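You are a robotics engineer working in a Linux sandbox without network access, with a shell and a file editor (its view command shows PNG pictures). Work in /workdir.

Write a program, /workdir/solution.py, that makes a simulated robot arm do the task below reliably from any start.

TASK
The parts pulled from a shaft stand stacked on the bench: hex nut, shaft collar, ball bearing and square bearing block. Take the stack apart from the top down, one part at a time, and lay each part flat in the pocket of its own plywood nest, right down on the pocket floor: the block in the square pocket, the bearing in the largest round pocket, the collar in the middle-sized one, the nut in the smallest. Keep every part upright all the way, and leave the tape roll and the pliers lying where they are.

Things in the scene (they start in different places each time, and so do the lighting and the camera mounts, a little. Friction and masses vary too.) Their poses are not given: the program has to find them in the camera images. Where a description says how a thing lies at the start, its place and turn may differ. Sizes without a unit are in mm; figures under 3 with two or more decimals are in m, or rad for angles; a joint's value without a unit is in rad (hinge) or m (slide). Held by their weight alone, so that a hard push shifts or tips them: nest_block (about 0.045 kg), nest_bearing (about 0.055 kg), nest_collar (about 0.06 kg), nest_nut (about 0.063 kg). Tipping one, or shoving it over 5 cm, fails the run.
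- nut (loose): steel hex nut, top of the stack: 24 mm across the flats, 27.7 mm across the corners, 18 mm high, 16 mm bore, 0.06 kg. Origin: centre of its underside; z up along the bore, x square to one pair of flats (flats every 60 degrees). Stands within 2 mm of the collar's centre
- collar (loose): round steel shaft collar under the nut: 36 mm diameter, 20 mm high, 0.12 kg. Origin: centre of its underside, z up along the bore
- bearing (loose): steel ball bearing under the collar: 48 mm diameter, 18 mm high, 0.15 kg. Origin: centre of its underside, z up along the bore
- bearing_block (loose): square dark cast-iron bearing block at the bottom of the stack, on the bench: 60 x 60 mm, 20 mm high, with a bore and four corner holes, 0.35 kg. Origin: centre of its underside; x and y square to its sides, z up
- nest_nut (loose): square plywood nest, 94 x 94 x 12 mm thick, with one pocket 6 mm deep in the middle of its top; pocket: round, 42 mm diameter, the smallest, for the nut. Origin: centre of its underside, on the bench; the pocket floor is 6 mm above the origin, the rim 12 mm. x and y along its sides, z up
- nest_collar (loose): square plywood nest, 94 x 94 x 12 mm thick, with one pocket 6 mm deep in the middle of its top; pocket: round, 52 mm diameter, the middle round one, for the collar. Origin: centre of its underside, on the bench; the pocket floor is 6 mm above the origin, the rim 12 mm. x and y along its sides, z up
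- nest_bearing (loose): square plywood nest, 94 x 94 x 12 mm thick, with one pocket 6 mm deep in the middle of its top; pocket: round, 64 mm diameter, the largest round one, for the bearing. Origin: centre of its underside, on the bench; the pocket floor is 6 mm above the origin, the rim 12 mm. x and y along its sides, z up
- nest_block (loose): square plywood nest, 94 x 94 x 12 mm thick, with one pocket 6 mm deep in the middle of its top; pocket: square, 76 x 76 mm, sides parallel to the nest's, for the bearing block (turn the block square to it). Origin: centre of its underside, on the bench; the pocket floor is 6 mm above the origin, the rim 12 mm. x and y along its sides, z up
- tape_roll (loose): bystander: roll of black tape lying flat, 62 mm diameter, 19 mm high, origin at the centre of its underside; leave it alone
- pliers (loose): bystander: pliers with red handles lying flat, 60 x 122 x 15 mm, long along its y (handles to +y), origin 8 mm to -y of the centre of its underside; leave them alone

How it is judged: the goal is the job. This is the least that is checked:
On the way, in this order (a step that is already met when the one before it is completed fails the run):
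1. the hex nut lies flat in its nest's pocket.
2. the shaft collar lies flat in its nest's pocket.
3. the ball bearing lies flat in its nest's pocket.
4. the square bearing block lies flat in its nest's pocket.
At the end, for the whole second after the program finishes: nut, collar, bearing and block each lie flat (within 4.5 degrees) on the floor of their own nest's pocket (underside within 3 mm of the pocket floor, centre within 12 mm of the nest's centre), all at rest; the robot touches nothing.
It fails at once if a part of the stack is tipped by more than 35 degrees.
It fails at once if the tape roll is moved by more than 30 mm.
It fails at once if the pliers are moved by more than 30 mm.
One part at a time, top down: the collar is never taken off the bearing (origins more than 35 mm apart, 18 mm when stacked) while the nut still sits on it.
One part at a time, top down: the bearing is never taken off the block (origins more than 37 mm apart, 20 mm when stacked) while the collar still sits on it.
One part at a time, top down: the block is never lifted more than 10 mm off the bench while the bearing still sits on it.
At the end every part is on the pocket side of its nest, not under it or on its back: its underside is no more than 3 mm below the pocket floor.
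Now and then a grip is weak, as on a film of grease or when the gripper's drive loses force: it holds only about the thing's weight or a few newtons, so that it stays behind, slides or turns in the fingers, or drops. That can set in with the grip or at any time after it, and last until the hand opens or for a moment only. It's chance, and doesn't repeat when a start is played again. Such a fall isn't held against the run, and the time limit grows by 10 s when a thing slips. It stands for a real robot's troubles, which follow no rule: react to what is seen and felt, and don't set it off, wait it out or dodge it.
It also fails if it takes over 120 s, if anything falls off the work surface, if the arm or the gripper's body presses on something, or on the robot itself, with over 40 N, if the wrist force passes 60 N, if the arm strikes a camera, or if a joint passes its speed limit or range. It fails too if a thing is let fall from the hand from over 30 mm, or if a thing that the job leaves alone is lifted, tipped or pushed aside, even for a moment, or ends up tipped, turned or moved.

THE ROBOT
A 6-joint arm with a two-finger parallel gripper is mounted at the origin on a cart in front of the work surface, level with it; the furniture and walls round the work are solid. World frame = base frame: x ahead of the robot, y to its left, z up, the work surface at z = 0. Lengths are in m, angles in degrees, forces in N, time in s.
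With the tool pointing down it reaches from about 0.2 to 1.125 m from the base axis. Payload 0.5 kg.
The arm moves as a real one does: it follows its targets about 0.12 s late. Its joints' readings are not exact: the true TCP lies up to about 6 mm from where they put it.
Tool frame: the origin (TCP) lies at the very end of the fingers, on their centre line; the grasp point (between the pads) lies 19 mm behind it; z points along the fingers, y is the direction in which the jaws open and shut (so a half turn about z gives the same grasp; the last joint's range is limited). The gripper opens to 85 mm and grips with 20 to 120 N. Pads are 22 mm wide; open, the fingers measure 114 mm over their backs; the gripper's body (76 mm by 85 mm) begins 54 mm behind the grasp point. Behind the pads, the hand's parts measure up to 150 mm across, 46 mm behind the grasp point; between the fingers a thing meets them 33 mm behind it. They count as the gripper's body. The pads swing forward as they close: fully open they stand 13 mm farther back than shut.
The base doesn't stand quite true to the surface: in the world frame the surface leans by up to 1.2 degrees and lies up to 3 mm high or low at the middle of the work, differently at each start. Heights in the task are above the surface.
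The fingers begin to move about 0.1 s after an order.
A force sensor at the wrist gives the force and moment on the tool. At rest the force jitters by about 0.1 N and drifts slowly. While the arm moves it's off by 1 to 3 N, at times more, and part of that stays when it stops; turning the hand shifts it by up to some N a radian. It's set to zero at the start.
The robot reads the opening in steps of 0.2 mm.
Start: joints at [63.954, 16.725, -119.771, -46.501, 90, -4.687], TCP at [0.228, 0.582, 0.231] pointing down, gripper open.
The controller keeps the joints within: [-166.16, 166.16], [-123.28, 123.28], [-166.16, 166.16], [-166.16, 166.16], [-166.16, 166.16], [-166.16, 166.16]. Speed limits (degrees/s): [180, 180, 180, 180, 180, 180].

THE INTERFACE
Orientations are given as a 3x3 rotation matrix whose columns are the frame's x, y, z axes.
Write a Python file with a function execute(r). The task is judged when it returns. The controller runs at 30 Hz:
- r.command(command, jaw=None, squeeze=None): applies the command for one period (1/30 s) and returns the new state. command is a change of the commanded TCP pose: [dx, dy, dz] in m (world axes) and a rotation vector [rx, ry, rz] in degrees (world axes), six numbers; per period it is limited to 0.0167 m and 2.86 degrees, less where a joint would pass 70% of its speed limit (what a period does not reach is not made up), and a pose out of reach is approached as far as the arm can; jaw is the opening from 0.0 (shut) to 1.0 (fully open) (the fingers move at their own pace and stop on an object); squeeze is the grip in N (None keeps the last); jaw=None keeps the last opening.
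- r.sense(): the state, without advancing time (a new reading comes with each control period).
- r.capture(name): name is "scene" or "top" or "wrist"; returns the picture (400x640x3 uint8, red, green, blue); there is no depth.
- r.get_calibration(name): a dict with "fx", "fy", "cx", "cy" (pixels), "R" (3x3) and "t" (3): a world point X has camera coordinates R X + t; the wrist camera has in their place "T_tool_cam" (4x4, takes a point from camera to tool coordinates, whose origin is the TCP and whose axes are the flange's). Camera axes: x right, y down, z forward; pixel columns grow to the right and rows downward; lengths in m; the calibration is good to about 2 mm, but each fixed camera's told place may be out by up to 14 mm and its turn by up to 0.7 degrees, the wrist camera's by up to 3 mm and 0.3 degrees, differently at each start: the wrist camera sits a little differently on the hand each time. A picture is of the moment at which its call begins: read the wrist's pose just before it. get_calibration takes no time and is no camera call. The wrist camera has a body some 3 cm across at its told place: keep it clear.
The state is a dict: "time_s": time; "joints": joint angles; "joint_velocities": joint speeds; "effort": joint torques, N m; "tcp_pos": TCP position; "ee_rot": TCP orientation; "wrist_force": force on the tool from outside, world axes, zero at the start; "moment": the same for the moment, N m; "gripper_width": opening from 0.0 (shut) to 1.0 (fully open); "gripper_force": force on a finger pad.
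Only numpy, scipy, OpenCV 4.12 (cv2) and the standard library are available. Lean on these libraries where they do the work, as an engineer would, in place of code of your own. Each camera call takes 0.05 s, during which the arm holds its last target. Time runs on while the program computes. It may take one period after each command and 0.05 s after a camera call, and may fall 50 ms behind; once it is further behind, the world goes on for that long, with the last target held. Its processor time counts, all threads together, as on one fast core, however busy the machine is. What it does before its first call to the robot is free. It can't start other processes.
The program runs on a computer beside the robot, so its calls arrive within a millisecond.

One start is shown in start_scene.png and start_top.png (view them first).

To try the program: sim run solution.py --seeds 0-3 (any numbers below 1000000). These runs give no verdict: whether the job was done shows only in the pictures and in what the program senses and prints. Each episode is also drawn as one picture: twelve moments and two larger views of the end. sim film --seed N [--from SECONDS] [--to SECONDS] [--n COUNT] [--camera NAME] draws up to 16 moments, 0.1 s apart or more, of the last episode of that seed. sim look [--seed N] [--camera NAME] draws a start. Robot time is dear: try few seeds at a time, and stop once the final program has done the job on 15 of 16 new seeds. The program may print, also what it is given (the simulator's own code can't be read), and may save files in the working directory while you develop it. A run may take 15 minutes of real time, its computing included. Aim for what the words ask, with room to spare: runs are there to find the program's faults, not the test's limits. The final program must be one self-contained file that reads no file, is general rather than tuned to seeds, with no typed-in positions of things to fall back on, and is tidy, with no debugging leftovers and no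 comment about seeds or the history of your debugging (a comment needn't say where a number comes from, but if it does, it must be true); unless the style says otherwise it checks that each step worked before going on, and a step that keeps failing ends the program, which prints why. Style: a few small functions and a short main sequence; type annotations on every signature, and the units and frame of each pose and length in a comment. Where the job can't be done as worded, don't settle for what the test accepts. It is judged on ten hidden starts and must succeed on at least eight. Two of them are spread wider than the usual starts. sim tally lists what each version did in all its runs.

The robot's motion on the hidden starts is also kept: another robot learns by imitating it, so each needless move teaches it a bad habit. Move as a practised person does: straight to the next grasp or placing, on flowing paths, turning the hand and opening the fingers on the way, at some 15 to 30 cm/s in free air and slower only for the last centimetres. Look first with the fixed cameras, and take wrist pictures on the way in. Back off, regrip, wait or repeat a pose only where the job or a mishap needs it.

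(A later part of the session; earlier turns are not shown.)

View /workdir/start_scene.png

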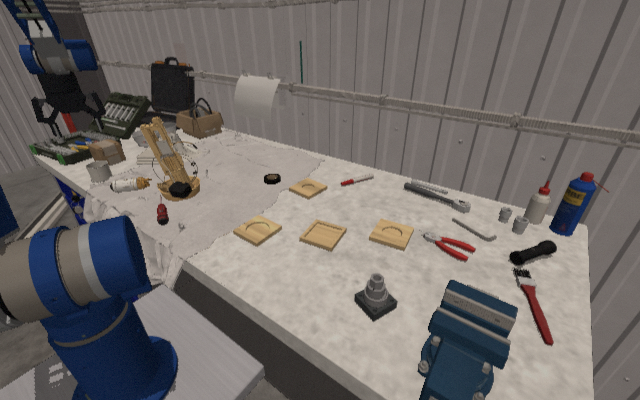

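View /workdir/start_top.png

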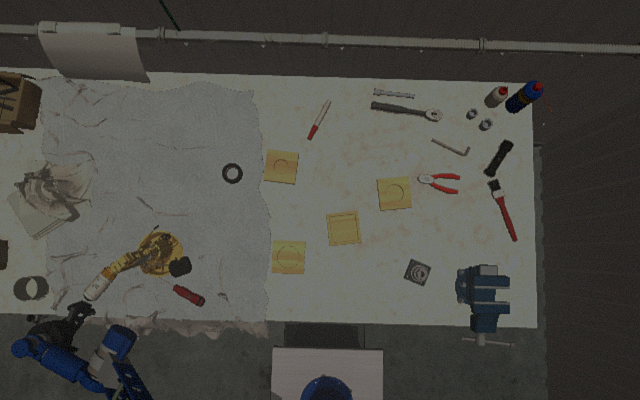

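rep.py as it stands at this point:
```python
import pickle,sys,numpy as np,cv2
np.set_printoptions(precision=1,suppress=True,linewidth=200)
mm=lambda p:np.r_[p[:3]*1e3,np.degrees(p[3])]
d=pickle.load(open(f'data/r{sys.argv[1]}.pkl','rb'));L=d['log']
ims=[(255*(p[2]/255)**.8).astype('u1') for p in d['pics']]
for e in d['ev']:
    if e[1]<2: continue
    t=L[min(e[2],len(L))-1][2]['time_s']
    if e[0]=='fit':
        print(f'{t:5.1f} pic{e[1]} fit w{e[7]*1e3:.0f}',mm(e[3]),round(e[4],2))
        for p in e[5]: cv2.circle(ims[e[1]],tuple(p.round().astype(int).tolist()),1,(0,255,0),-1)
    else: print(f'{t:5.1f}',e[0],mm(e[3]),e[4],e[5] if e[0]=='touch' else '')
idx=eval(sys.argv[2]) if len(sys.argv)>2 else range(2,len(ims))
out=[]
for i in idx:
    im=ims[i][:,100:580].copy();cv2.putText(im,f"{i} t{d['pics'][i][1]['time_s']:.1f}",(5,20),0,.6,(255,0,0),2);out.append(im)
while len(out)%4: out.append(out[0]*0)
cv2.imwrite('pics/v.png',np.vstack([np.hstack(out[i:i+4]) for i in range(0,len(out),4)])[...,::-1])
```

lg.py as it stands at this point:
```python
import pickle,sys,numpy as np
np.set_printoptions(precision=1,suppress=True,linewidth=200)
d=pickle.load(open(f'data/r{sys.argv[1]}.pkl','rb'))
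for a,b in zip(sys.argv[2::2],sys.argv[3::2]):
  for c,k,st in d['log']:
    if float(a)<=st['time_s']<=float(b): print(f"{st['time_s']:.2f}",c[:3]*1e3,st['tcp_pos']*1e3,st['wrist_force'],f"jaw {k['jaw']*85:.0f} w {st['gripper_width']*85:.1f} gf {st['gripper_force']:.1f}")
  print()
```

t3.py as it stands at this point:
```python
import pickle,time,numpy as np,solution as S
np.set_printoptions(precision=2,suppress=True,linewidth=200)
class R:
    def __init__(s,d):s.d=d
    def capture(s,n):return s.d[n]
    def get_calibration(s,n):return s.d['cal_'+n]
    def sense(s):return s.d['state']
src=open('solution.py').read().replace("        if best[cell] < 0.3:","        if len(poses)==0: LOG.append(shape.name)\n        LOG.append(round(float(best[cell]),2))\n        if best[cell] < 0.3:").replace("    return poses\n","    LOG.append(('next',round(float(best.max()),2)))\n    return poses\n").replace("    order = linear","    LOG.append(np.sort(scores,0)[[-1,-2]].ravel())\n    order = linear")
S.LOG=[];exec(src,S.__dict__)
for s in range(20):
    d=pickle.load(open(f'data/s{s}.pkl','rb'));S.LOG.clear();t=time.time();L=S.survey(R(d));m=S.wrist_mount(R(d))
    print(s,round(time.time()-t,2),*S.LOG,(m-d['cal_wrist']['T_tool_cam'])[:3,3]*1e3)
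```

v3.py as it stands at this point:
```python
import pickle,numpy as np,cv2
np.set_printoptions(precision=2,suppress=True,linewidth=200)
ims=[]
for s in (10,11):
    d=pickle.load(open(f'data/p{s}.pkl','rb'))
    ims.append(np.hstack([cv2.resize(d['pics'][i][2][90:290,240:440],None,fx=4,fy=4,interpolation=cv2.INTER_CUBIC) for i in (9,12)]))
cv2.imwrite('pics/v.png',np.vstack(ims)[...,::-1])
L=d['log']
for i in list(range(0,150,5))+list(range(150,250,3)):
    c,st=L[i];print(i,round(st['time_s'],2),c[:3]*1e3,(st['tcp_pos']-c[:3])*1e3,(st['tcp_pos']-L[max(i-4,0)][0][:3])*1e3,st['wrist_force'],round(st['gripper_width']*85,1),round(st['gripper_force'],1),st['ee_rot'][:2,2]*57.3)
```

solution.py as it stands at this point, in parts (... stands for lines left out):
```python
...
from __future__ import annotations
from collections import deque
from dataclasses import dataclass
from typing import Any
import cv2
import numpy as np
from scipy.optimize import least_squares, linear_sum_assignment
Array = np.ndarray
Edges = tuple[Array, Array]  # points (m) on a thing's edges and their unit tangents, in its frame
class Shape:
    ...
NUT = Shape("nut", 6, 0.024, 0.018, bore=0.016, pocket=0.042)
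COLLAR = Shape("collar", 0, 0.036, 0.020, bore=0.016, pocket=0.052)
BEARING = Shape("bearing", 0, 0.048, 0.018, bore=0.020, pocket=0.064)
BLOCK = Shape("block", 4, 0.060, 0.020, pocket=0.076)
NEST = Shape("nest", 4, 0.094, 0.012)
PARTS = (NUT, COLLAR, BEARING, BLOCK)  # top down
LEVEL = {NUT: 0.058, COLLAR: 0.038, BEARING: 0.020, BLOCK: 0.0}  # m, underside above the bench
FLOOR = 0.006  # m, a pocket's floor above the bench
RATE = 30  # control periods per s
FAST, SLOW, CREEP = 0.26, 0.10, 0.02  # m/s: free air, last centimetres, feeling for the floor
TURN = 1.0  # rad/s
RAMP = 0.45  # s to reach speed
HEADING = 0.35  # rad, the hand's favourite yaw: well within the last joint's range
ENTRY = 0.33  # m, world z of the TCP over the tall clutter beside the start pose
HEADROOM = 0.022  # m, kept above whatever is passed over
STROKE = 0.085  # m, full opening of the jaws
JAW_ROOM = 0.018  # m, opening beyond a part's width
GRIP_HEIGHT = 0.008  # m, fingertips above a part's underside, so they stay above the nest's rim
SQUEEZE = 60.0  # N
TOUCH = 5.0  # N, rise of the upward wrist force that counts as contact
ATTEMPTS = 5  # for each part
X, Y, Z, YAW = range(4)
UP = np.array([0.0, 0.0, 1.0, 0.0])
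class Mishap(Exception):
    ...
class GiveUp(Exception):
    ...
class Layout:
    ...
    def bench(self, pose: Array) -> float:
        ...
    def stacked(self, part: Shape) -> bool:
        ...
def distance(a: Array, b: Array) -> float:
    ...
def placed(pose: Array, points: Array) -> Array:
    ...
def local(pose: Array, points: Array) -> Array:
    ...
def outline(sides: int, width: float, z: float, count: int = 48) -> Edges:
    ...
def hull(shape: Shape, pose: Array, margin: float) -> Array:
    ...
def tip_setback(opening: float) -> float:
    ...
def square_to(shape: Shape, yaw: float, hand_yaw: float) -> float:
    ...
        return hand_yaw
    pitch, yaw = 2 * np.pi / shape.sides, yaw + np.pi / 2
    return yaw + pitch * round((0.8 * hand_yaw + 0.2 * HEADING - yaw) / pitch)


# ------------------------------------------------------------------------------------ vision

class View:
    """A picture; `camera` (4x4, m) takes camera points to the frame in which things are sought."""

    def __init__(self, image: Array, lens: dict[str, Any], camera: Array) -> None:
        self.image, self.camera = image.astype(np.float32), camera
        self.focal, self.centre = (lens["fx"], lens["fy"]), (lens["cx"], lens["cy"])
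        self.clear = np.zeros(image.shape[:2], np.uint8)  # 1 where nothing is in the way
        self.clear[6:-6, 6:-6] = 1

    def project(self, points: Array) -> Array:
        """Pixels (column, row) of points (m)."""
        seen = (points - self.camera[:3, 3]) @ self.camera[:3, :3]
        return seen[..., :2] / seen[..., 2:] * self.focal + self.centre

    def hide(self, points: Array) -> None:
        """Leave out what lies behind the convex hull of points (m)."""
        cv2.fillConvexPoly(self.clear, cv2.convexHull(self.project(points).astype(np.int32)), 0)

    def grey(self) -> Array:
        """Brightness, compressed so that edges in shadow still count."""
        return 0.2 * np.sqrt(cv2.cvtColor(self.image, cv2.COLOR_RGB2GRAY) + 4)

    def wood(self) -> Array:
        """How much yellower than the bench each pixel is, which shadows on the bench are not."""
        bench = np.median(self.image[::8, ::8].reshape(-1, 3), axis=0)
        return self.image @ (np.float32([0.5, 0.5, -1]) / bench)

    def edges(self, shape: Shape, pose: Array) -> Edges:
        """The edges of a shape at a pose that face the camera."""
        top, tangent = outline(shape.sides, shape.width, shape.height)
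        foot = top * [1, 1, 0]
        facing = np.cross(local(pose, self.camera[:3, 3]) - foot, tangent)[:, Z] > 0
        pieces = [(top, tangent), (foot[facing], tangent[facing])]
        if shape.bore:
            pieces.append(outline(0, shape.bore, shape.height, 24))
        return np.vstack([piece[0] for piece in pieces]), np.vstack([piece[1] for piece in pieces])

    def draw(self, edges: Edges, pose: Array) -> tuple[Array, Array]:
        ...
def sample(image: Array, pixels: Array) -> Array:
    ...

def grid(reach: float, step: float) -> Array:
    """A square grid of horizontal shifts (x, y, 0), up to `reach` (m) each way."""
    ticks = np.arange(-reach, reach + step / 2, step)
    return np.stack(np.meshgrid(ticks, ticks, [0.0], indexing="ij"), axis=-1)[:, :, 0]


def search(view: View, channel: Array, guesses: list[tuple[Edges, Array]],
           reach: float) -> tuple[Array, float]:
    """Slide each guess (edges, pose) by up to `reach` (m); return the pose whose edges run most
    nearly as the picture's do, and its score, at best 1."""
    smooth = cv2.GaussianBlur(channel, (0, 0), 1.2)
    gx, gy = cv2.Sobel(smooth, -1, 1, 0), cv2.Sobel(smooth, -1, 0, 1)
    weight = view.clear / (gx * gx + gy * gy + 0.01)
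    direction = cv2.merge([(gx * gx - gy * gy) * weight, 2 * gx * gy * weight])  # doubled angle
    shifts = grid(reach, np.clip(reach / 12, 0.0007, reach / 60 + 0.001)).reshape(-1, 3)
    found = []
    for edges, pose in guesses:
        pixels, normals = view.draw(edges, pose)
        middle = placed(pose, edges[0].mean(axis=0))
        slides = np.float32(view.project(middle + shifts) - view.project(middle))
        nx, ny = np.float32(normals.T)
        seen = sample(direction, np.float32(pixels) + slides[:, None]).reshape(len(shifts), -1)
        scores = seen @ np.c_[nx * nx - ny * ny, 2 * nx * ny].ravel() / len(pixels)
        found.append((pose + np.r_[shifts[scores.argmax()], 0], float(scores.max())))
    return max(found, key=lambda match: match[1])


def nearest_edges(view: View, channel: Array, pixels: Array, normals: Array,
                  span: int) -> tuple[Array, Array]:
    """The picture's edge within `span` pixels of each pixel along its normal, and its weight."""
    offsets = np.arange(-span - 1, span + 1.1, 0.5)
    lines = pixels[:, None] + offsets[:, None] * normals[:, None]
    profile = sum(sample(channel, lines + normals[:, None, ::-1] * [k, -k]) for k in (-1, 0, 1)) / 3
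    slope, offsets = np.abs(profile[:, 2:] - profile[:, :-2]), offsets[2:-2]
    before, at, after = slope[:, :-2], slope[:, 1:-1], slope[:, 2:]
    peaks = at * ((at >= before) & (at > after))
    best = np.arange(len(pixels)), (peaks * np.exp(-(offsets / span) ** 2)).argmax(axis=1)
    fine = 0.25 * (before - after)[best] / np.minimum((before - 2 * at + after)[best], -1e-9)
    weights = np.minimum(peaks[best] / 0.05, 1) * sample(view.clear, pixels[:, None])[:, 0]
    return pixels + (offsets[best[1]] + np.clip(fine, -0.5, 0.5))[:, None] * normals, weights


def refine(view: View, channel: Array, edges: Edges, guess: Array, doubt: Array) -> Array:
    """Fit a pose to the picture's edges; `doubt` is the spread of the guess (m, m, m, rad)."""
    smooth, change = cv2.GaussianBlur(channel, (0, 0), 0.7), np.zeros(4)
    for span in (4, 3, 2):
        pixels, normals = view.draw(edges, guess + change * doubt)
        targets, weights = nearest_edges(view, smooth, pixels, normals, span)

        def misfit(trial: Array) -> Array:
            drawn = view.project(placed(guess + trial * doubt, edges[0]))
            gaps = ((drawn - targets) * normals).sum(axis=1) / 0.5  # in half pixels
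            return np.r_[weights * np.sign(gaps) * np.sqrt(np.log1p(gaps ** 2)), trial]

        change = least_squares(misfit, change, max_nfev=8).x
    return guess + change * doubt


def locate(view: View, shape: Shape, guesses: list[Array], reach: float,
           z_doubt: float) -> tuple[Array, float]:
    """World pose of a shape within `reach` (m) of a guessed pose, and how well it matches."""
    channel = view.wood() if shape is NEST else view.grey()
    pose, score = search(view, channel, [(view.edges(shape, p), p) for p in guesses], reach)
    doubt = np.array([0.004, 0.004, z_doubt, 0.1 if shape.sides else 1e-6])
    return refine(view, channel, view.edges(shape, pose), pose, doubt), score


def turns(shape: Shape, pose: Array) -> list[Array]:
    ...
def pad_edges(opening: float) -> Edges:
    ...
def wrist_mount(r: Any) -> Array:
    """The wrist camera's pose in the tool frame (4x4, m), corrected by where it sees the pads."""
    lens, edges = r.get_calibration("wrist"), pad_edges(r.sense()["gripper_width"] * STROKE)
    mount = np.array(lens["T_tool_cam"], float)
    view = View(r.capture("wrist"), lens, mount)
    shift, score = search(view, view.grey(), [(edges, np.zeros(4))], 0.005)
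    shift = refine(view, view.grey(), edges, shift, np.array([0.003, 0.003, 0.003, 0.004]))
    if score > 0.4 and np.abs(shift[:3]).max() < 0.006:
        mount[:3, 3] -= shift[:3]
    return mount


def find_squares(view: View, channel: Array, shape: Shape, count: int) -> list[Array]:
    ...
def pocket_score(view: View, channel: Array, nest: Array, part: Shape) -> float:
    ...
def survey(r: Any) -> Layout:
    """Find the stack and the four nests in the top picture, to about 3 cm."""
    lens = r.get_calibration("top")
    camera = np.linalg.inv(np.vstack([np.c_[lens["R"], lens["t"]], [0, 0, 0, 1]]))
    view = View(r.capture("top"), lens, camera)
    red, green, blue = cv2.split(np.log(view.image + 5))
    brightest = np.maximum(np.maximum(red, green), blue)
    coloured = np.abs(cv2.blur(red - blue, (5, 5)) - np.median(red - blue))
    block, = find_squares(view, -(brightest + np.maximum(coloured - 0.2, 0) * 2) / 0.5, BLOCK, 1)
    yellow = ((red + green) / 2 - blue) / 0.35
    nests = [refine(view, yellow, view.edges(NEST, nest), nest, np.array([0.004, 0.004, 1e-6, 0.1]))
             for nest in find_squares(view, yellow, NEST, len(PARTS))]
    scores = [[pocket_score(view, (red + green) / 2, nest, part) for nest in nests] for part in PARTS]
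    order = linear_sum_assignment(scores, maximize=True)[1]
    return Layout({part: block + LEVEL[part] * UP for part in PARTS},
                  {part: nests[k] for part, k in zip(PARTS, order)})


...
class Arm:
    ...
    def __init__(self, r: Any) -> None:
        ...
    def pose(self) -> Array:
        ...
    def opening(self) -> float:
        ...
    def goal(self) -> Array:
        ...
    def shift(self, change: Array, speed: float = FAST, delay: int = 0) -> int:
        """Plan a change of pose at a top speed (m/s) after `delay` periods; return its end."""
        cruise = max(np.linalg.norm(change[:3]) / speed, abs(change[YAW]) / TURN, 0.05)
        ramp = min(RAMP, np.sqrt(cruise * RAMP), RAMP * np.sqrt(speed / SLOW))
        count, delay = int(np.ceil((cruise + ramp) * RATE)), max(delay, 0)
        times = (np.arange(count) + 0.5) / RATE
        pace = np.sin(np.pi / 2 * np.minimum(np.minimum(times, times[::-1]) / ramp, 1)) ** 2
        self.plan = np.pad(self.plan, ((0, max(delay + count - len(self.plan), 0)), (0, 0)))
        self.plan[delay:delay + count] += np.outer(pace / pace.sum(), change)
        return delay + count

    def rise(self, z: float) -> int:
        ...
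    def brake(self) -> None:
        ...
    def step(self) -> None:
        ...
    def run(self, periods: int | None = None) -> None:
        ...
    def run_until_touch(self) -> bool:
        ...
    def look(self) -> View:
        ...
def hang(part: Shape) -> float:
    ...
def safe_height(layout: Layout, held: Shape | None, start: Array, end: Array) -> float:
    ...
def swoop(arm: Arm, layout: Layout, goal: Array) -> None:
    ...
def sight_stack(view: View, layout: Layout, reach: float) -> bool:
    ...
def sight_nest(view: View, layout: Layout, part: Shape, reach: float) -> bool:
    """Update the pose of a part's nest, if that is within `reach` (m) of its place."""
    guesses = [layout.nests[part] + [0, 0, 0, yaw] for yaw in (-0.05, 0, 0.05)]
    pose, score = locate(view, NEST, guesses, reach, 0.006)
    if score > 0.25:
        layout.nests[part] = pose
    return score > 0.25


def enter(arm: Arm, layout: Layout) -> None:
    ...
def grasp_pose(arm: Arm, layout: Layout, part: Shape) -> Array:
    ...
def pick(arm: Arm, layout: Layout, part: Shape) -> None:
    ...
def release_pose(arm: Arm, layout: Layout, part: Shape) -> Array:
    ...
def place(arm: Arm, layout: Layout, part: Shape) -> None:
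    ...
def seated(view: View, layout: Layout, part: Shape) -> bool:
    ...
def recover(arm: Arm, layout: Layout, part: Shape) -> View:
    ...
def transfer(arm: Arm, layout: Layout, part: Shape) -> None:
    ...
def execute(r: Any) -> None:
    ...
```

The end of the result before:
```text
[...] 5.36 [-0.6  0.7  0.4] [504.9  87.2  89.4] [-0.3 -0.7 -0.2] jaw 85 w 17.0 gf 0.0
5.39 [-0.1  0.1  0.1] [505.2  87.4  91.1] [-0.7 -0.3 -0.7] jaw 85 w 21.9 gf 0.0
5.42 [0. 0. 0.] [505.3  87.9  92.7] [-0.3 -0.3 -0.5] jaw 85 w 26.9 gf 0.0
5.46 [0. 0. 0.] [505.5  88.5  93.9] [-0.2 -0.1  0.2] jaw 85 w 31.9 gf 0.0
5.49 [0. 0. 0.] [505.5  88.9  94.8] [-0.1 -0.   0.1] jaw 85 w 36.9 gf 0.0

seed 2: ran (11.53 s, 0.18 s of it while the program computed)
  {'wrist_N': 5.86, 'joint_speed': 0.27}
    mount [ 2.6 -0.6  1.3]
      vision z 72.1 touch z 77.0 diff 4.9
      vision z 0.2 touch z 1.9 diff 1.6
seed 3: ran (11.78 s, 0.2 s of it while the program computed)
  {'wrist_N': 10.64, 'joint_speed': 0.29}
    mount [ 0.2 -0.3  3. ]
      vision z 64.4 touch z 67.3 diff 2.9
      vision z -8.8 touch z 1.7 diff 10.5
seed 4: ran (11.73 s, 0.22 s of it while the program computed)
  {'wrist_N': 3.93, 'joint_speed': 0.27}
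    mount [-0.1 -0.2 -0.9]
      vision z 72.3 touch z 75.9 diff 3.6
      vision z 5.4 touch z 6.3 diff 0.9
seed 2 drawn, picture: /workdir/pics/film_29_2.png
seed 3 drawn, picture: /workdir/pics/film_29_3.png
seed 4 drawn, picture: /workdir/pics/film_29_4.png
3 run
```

```bash
cd /workdir; python3 rep.py 3; cat > t4.py <<'E'
import pickle,numpy as np,cv2,solution as S
from solution import *
np.set_printoptions(precision=1,suppress=True,linewidth=200)
truth={2:(77-76,1.9-6),3:(67.3-76,1.7-6),4:(75.9-76,6.3-6)}
def chans(v):
    g=cv2.cvtColor(v.image,cv2.COLOR_RGB2GRAY)
    return [v.grey(),g/100,(g/100)**1.6/1.3,(g/100)**2.2/1.5]
for s in (2,3,4):
    d=pickle.load(open(f'data/r{s}.pkl','rb'))
    for e in d['ev']:
        if e[0]!='fit' or e[1]<2 or e[7]<.05: continue
        v=View(d['pics'][e[1]][2],d['cal']['wrist'],e[6]);p=e[3]
        L=d['log'];vel=(L[e[2]-1][2]['tcp_pos']-L[e[2]-2][2]['tcp_pos'])*30
        if e[7]<.07:
            for part in PARTS[:3]: v.hide(hull(part,p+LEVEL[part]*UP,.003))
            print(s,'block',round(e[6][2,3],3),vel*1e3,np.array([refine(v,c,v.edges(BLOCK,p),p,np.array([.004,.004,.008,.1]))[2]*1e3-truth[s][0] for c in chans(v)]))
        else: print(s,'nest',round(e[6][2,3],3),vel*1e3,p[2]*1e3-truth[s][1])
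for s,p in((10,[.5269,-.1024,-.004,.133]),(11,[.488,.1466,-.009,-.485])):
    d=pickle.load(open(f'data/p{s}.pkl','rb'));p=np.array(p)
    for i in (7,9,12):
        tag,st,im=d['pics'][i];T=np.eye(4);T[:3,:3]=st['ee_rot'];T[:3,3]=st['tcp_pos'];v=View(im,d['cal'],T@d['cal']['T_tool_cam'])
        for part in PARTS[:3]: v.hide(hull(part,p+LEVEL[part]*UP,.003))
        print(s,i,np.array([refine(v,c,v.edges(BLOCK,p),p,np.array([.004,.004,.008,.1]))[2]*1e3 for c in chans(v)]))
E
python3 t4.py; python3 lg.py 3 8.3 11 | awk 'NR%3==0'
```

View /workdir/pics/v.png

```text
  4.0 pic2 fit w60 [ 381.9 -189.2  -13.3   20.6] 0.92
  4.0 pic2 fit w24 [ 380.2 -189.7   44.7   60.7] 0.43
  4.9 pic3 fit w60 [ 383.  -190.6  -11.6   20.5] 0.73
  9.0 pic4 fit w94 [531.  168.1 -14.8  -7.2] 0.41
2 block 0.384 [  80.1  -21.4 -156.6] [-9.1 -7.5 -5.8 -4.5]
2 block 0.234 [  0.5  -3.  -41.2] [-4.9 -3.8 -3.3 -2.8]
2 nest 0.186 [-18.6 -54.6 -48.7] -1.6710397900628733
3 block 0.383 [  36.7  -74.4 -146.1] [-4.8 -3.2 -1.2  0.5]
3 block 0.231 [  2.9   3.1 -86.9] [-2.8 -2.2 -1.5 -0.8]
3 nest 0.177 [ 11.   48.4 -57.5] -10.48797706449108
4 block 0.388 [  60.5  -37.3 -164.6] [1.  2.  3.4 4.6]
4 block 0.249 [  3.8  -4.4 -85. ] [-3.7 -3.8 -3.2 -2.5]
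4 nest 0.242 [  9.7 -52.3 -21.2] -0.9197552787685277
10 7 [-2.2 -1.3 -0.2  0.7]
10 9 [-4.5 -3.9 -3.  -2.1]
10 12 [-4.1 -3.4 -2.6 -2. ]
11 7 [-12.9 -10.8  -9.   -7.8]
11 9 [-9.5 -8.5 -7.4 -6.4]
11 12 [-8.6 -8.  -7.2 -6.6]
8.37 [ 3.3  7.8 -1.1] [483.3  50.5  57.3] [-0.4 -1.2  1. ] jaw 40 w 40.0 gf 0.0
8.47 [ 3.3  7.8 -1.1] [493.   74.   54.1] [ 0.6 -0.6  0.5] jaw 40 w 40.0 gf 0.0
8.57 [ 3.3  7.8 -1.1] [502.8  97.6  50.9] [ 1.1 -0.4 -0.4] jaw 40 w 40.0 gf 0.0
8.67 [ 2.9  6.9 -1. ] [512.5 121.   47.8] [-0.3 -0.1  0.7] jaw 40 w 40.0 gf 0.0
8.77 [ 1.9  4.6 -0.6] [521.6 142.9  44.9] [-0.8  1.1 -0.3] jaw 40 w 40.0 gf 0.0
8.87 [ 0.8  2.  -0.9] [528.6 160.   42.4] [-0.8 -0.2 -0.4] jaw 40 w 40.0 gf 0.0
8.97 [ 0.1  0.2 -2.4] [532.4 169.8  38.9] [ 1.3 -0.1 -0.3] jaw 40 w 40.0 gf 0.0
9.12 [ 0.   0.  -2.3] [532.1 173.   28.9] [ 0.6 -0.5 -0.4] jaw 40 w 40.0 gf 0.0
9.22 [ 0.   0.  -0.6] [532.3 173.   22.8] [-0.1  0.  -0.1] jaw 40 w 40.0 gf 0.0
9.32 [-0. -0. -0.] [532.  173.   18.4] [-0.4 -0.9 -0.5] jaw 0 w 40.0 gf 0.0
9.42 [-0.1 -0.2 -1. ] [532.3 173.   17.2] [-0.4 -0.2 -0.2] jaw 0 w 36.4 gf 0.0
9.52 [-0.2 -0.6 -2.3] [532.8 173.2  16. ] [ 0.  -0.6  0.4] jaw 0 w 21.9 gf 0.0
9.62 [-0.2 -0.5 -1.9] [533.1 173.2  11.6] [-0.3 -0.5  0.4] jaw 0 w 6.9 gf 0.0
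9.72 [-0.  -0.1 -0.5] [532.9 172.8   5.3] [-0.1 -0.6 -0.3] jaw 0 w 0.0 gf 0.0
9.82 [0. 0. 0.] [533.  171.9   1.7] [-4.2  0.8 10.9] jaw 0 w 0.0 gf 6.2
9.92 [0. 0. 0.] [533.7 171.5   1.7] [-1.4  0.9  5. ] jaw 0 w 0.0 gf 2.6
10.02 [0. 0. 0.] [533.9 171.3   1.7] [-0.8  1.2  3.7] jaw 0 w 0.0 gf 2.0
10.12 [ 0.   0.  -0.2] [533.9 170.8   1.7] [0.1 1.5 4.5] jaw 0 w 0.0 gf 2.4
10.22 [ 0.   0.  -0.2] [533.7 170.4   1.7] [-0.7  2.3  8.6] jaw 0 w 0.0 gf 4.4
10.32 [0.  0.  3.2] [533.7 170.4   1.7] [-1.2  2.3 10.2] jaw 0 w 0.0 gf 5.2
10.42 [0.  0.  3.2] [531.7 169.5   2. ] [-0.7 -0.8 -2.2] jaw 0 w 0.0 gf 0.0
```

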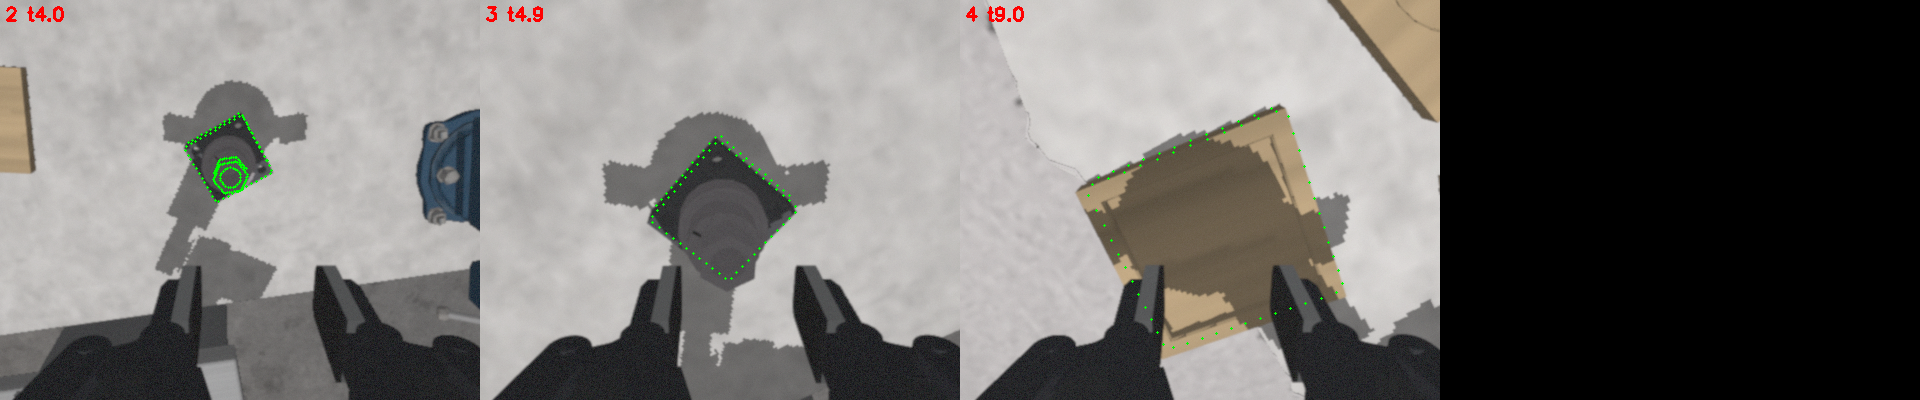

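```bash
cd /workdir; python3 - <<'E'
s=open('solution.py').read()
def rep(a,b):
    global s
    assert s.count(a)==1,(s.count(a),a); s=s.replace(a,b)
def between(a,b,new):
    global s
    i=s.index(a);j=s.index(b,i);s=s[:i]+new+s[j:]
between('class View:','    def project','''class View:
    """A picture; `camera` (4x4, m) takes camera points to the frame in which things are sought."""

    def __init__(self, image: Array, lens: dict[str, Any], camera: Array) -> None:
        self.camera = camera
        self.focal, self.centre = (lens["fx"], lens["fy"]), (lens["cx"], lens["cy"])
        self.clear = np.zeros(image.shape[:2], np.uint8)  # 1 where nothing is in the way
        self.clear[6:-6, 6:-6] = 1
        # In linear light blur does not shift an edge. The bench is made white, so that neither
        # it nor the shadows on it have any yellowness.
        light = cv2.LUT(image, np.float32(np.linspace(0, 1, 256) ** 2.2))
        bench = np.median(light[::8, ::8].reshape(-1, 3), axis=0)
        self.rgb = cv2.transform(light, np.diag(1 / bench))
        self.tones = cv2.transform(self.rgb, np.array([[0.3, 0.5, 0.2], [0.5, 0.5, -1]]))
        self.level = cv2.blur(self.tones[..., 0], (5, 5)) + 0.03  # contrast is relative to this

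    def channels(self, shape: Shape | None) -> Array:
        """Brightness and yellowness; a nest's outline is sought in yellowness alone."""
        return self.tones * np.float32([0, 1]) if shape is NEST else self.tones

''')
between('    def grey(','    def edges','')
rep('''        pieces = [(top, tangent), (foot[facing], tangent[facing])]
''','''        shown = ~facing if shape is NEST else np.ones_like(facing)  # no edge from wood to wood
        pieces = [(top[shown], tangent[shown]), (foot[facing], tangent[facing])]
''')
between('    smooth = cv2.GaussianBlur(channel, (0, 0), 1.2)','    shifts = grid(reach','''    smooth = cv2.GaussianBlur(channels, (0, 0), 1.2)
    gx, gy = cv2.Sobel(smooth, -1, 1, 0, scale=1 / 8), cv2.Sobel(smooth, -1, 0, 1, scale=1 / 8)
    xx, yy, xy = (product[..., 0] + product[..., 1] for product in (gx * gx, gy * gy, gx * gy))
    weight = view.clear / (xx + yy + (0.02 * view.level) ** 2)
    direction = cv2.merge([(xx - yy) * weight, 2 * xy * weight])  # at twice the gradient's angle
''')
rep('def search(view: View, channel: Array','def search(view: View, channels: Array')
rep('def nearest_edges(view: View, channel: Array','def nearest_edges(view: View, channels: Array')
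rep('''sum(sample(channel, lines''','''sum(sample(channels, lines''')
rep('np.abs(profile[:, 2:] - profile[:, :-2])','np.linalg.norm(profile[:, 2:] - profile[:, :-2], axis=2)')
rep('''    weights = np.minimum(peaks[best] / 0.05, 1) * sample(view.clear, pixels[:, None])[:, 0]
''','''    level, clear = (sample(image, pixels[:, None])[:, 0] for image in (view.level, view.clear))
    weights = np.minimum(peaks[best] / (0.1 * level), 1) * clear
''')
rep('def refine(view: View, channel: Array','def refine(view: View, channels: Array')
rep('cv2.GaussianBlur(channel, (0, 0), 0.7), np.zeros','cv2.GaussianBlur(channels, (0, 0), 0.7), np.zeros')
rep('''    channel = view.wood() if shape is NEST else view.grey()
    pose, score = search(view, channel,''','''    channels = view.channels(shape)
    pose, score = search(view, channels,''')
rep('return refine(view, channel, view','return refine(view, channels, view')
s=s.replace('view.grey()','view.tones')
rep('red, green, blue = cv2.split(np.log(view.image + 5))','red, green, blue = cv2.split(np.log(view.rgb + 0.005) / 2.2)')
rep('''np.abs(cv2.blur(red - blue, (5, 5)) - np.median(red - blue))''','np.abs(cv2.blur(red - blue, (5, 5)))')
rep('''[refine(view, yellow, view.edges(NEST, nest), nest, np.array([0.004, 0.004, 1e-6, 0.1]))
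             for nest in find_squares(view, yellow, NEST, len(PARTS))]''','''[locate(view, NEST, [nest], 0.003, 1e-4)[0]
             for nest in find_squares(view, yellow, NEST, len(PARTS))]''')
rep('''        ramp = min(RAMP, np.sqrt(cruise * RAMP), RAMP * np.sqrt(speed / SLOW))
        count, delay = int(np.ceil((cruise + ramp) * RATE)), max(delay, 0)''','''        ramp = min(RAMP, np.sqrt(cruise * RAMP))
        count, delay = int(np.ceil((max(cruise, ramp) + ramp) * RATE)), max(delay, 0)''')
rep('''    guesses = [layout.nests[part] + [0, 0, 0, yaw] for yaw in (-0.05, 0, 0.05)]
''','''    guesses = [layout.nests[part] + z * UP for z in np.linspace(-0.015, 0.015, 11)]
''')
open('solution.py','w').write(s)
E
python3 t3.py | tail -20
cat > t4.py <<'E'
import pickle,numpy as np,cv2,time,solution as S
from solution import *
np.set_printoptions(precision=1,suppress=True,linewidth=200)
mm=lambda p:np.r_[p[:3]*1e3,np.degrees(p[3])]
class R:
    def __init__(s,d):s.d=d
    def capture(s,n):return s.d['pics'][s.i][2]
    def get_calibration(s,n):return s.d['cal'][n]
    def sense(s):return s.d['pics'][s.i][1]
truth={2:(77-76,1.9-6),3:(67.3-76,1.7-6),4:(75.9-76,6.3-6),0:(0,0),1:(0,0)}
ims=[]
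for s in (2,3,4,0,1):
    d=pickle.load(open(f'data/r{s}.pkl','rb'));r=R(d);r.i=1;arm=Arm(r);print('mount',(arm.mount-d['cal']['wrist']['T_tool_cam'])[:3,3]*1e3)
    for e in d['ev']:
        if e[0]!='fit' or e[1]<2 or e[7]<.05: continue
        r.i=e[1];k=d['log'][e[2]-1][1];w=r.sense()['gripper_width']*.085
        arm.held=min(PARTS,key=lambda p:abs(p.width-w)) if k['jaw']==0 else None
        t=time.time();v=arm.look();p=e[3]
        L=Layout({q:p+LEVEL[q]*UP for q in PARTS},{NUT:p})
        if e[7]<.07:
            sight_stack(v,L,.008);print(s,e[1],'block',round(e[6][2,3],3),mm(L.parts[BLOCK])-[0,0,truth[s][0],0],round(time.time()-t,3))
        else:
            g=[p+z*UP for z in np.linspace(-.015,.015,11)]
            q,sc=locate(v,NEST,g,.02,.006);print(s,e[1],'   nest',arm.held and arm.held.name,mm(q)-[0,0,truth[s][1],0],round(sc,2),round(time.time()-t,3))
            if arm.held or s>1:
                im=d['pics'][e[1]][2].copy();im[v.clear==0,2]=160
                for x in v.draw(v.edges(NEST,q),q)[0]: cv2.circle(im,tuple(x.round().astype(int).tolist()),1,(0,255,0),-1)
                ims.append(im[:,100:580])
while len(ims)%4: ims.append(ims[0]*0)
cv2.imwrite('pics/v.png',np.vstack([np.hstack(ims[i:i+4]) for i in range(0,len(ims),4)])[...,::-1])
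E
python3 t4.py
```

View /workdir/pics/v.png

```text
0 0.24 block 1.0 ('next', 0.36) nest 1.0 1.0 0.99 0.95 ('next', 0.21) [0.1  0.11 0.14 0.09 0.02 0.01 0.03 0.01] [ 2.2  -1.03  1.83]
1 0.23 block 1.0 ('next', 0.34) nest 1.0 0.98 0.98 0.92 ('next', 0.23) [0.15 0.15 0.15 0.12 0.01 0.07 0.01 0.03] [1.71 1.83 1.59]
2 0.24 block 0.98 ('next', 0.39) nest 1.0 1.0 1.0 0.99 ('next', 0.28) [0.13 0.13 0.15 0.15 0.   0.01 0.02 0.02] [ 2.85 -0.62  0.67]
3 0.22 block 1.0 ('next', 0.4) nest 1.0 1.0 1.0 0.95 ('next', 0.18) [0.13 0.12 0.13 0.09 0.01 0.01 0.04 0.02] [ 0.21 -0.35  2.59]
4 0.23 block 1.0 ('next', 0.47) nest 0.99 0.97 0.87 0.85 ('next', 0.28) [0.13 0.12 0.11 0.11 0.   0.03 0.01 0.  ] [ 0.05 -0.22 -1.3 ]
5 0.22 block 1.0 ('next', 0.45) nest 1.0 1.0 1.0 0.99 ('next', 0.17) [0.08 0.12 0.15 0.12 0.01 0.01 0.   0.03] [-1.44 -0.93 -0.36]
6 0.22 block 0.94 ('next', 0.37) nest 0.97 0.9 0.89 0.87 ('next', 0.23) [0.1  0.1  0.1  0.1  0.01 0.01 0.02 0.02] [ 0.71 -1.04  3.07]
7 0.22 block 1.0 ('next', 0.58) nest 1.0 1.0 0.97 0.96 ('next', 0.22) [0.12 0.16 0.13 0.16 0.03 0.01 0.01 0.01] [0.7  0.63 1.76]
8 0.23 block 1.0 ('next', 0.47) nest 1.0 1.0 1.0 0.97 ('next', 0.32) [0.13 0.13 0.12 0.1  0.   0.02 0.03 0.02] [1.48 0.82 1.61]
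9 0.23 block 1.0 ('next', 0.43) nest 1.0 1.0 1.0 0.99 ('next', 0.24) [0.14 0.14 0.14 0.13 0.09 0.04 0.   0.01] [ 0.39 -1.39  1.91]
10 0.24 block 1.0 ('next', 0.39) nest 0.96 0.92 0.91 0.87 ('next', 0.17) [0.1  0.08 0.09 0.09 0.01 0.02 0.01 0.01] [ 2.4   1.72 -0.46]
11 0.24 block 1.0 ('next', 0.44) nest 1.0 1.0 0.97 0.93 ('next', 0.22) [0.16 0.14 0.18 0.14 0.02 0.09 0.01 0.09] [ 2.89 -1.11  0.39]
12 0.24 block 1.0 ('next', 0.4) nest 1.0 0.97 0.96 0.91 ('next', 0.15) [0.12 0.13 0.13 0.11 0.02 0.01 0.02 0.05] [-0.68  0.01  3.13]
13 0.25 block 1.0 ('next', 0.4) nest 0.94 0.9 0.88 0.86 ('next', 0.17) [0.12 0.11 0.1  0.09 0.03 0.01 0.01 0.  ] [ 0.61 -1.71  2.36]
14 0.23 block 1.0 ('next', 0.43) nest 1.0 0.99 0.96 0.92 ('next', 0.25) [0.13 0.12 0.11 0.14 0.03 0.02 0.01 0.01] [ 1.58 -0.93  1.87]
15 0.24 block 1.0 ('next', 0.32) nest 1.0 0.98 0.93 0.89 ('next', 0.1) [0.11 0.1  0.13 0.12 0.01 0.01 0.08 0.02] [0.11 2.53 2.84]
16 0.23 block 1.0 ('next', 0.41) nest 1.0 1.0 1.0 0.98 ('next', 0.2) [0.17 0.18 0.13 0.13 0.02 0.   0.03 0.06] [2.07 0.29 2.7 ]
17 0.23 block 1.0 ('next', 0.33) nest 0.99 0.98 0.9 0.89 ('next', 0.13) [0.12 0.12 0.1  0.1  0.01 0.   0.01 0.02] [-1.13  0.27  2.84]
18 0.23 block 1.0 ('next', 0.48) nest 1.0 1.0 0.98 0.91 ('next', 0.37) [0.14 0.11 0.11 0.13 0.06 0.01 0.01 0.01] [ 2.19 -0.57  3.18]
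19 0.23 block 1.0 ('next', 0.47) nest 1.0 1.0 0.93 0.9 ('next', 0.17) [0.11 0.11 0.11 0.14 0.01 0.02 0.03 0.05] [1.53 1.34 0.95]
mount [ 2.9 -0.6  0.7]
2 2 block 0.384 [560.6 319.4  -3.7  27.6] 0.019
2 3 block 0.234 [560.1 320.7  -2.1  27.5] 0.019
2 4    nest None [426.8 -87.8  -0.8 -10.8] 0.66 0.024
mount [ 0.2 -0.3  2.6]
3 2 block 0.383 [ 382.9 -189.3    0.9   20.7] 0.02
3 3 block 0.231 [ 383.  -188.7   -0.4   20.5] 0.018
3 4    nest None [533.1 169.3  -1.3  -7.2] 0.6 0.027
mount [ 0.1 -0.2 -1.3]
4 2 block 0.388 [565.1 227.7  -0.9  -1.9] 0.016
4 3 block 0.249 [564.6 227.   -2.1  -1.6] 0.018
4 4    nest None [601.9 -35.8  -0.9   3.9] 0.88 0.028
mount [ 2.2 -1.   1.8]
0 2 block 0.38 [638.7  81.2   0.6  33.6] 0.018
0 3 block 0.237 [638.5  80.9   0.3  33.7] 0.018
0 4    nest nut [ 477.1 -297.3   -3.7    8. ] 0.73 0.025
0 5    nest None [ 476.2 -297.5   -3.8    8.1] 0.53 0.026
0 6 block 0.221 [638.6  80.9   0.4  33.7] 0.018
0 7    nest collar [ 483.3 -106.9   -2.1  -17. ] 0.66 0.026
0 8    nest None [482.2 -99.   -1.8 -18.7] 0.55 0.025
0 9 block 0.201 [638.5  80.9   0.4  33.7] 0.018
0 10    nest bearing [547.1 371.    2.5 -11. ] 0.55 0.026
/workdir/solution.py:230: RuntimeWarning: divide by zero encountered in divide
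  weights = np.minimum(peaks[best] / (0.1 * level), 1) * clear
/workdir/solution.py:230: RuntimeWarning: invalid value encountered in divide
  weights = np.minimum(peaks[best] / (0.1 * level), 1) * clear
Traceback (most recent call last):
  File "/workdir/t4.py", line 24, in <module>
    q,sc=locate(v,NEST,g,.02,.006);print(s,e[1],'   nest',arm.held and arm.held.name,mm(q)-[0,0,truth[s][1],0],round(sc,2),round(time.time()-t,3))
         ~~~~~~^^^^^^^^^^^^^^^^^^^
  File "/workdir/solution.py", line 256, in locate
    return refine(view, channels, view.edges(shape, pose), pose, doubt), score
           ~~~~~~^^^^^^^^^^^^^^^^^^^^^^^^^^^^^^^^^^^^^^^^^^^^^^^^^^^^^^
  File "/workdir/solution.py", line 246, in refine
    change = least_squares(misfit, change, max_nfev=8).x
             ~~~~~~~~~~~~~^^^^^^^^^^^^^^^^^^^^^^^^^^^^
ValueError: Residuals are not finite in the initial point.
```

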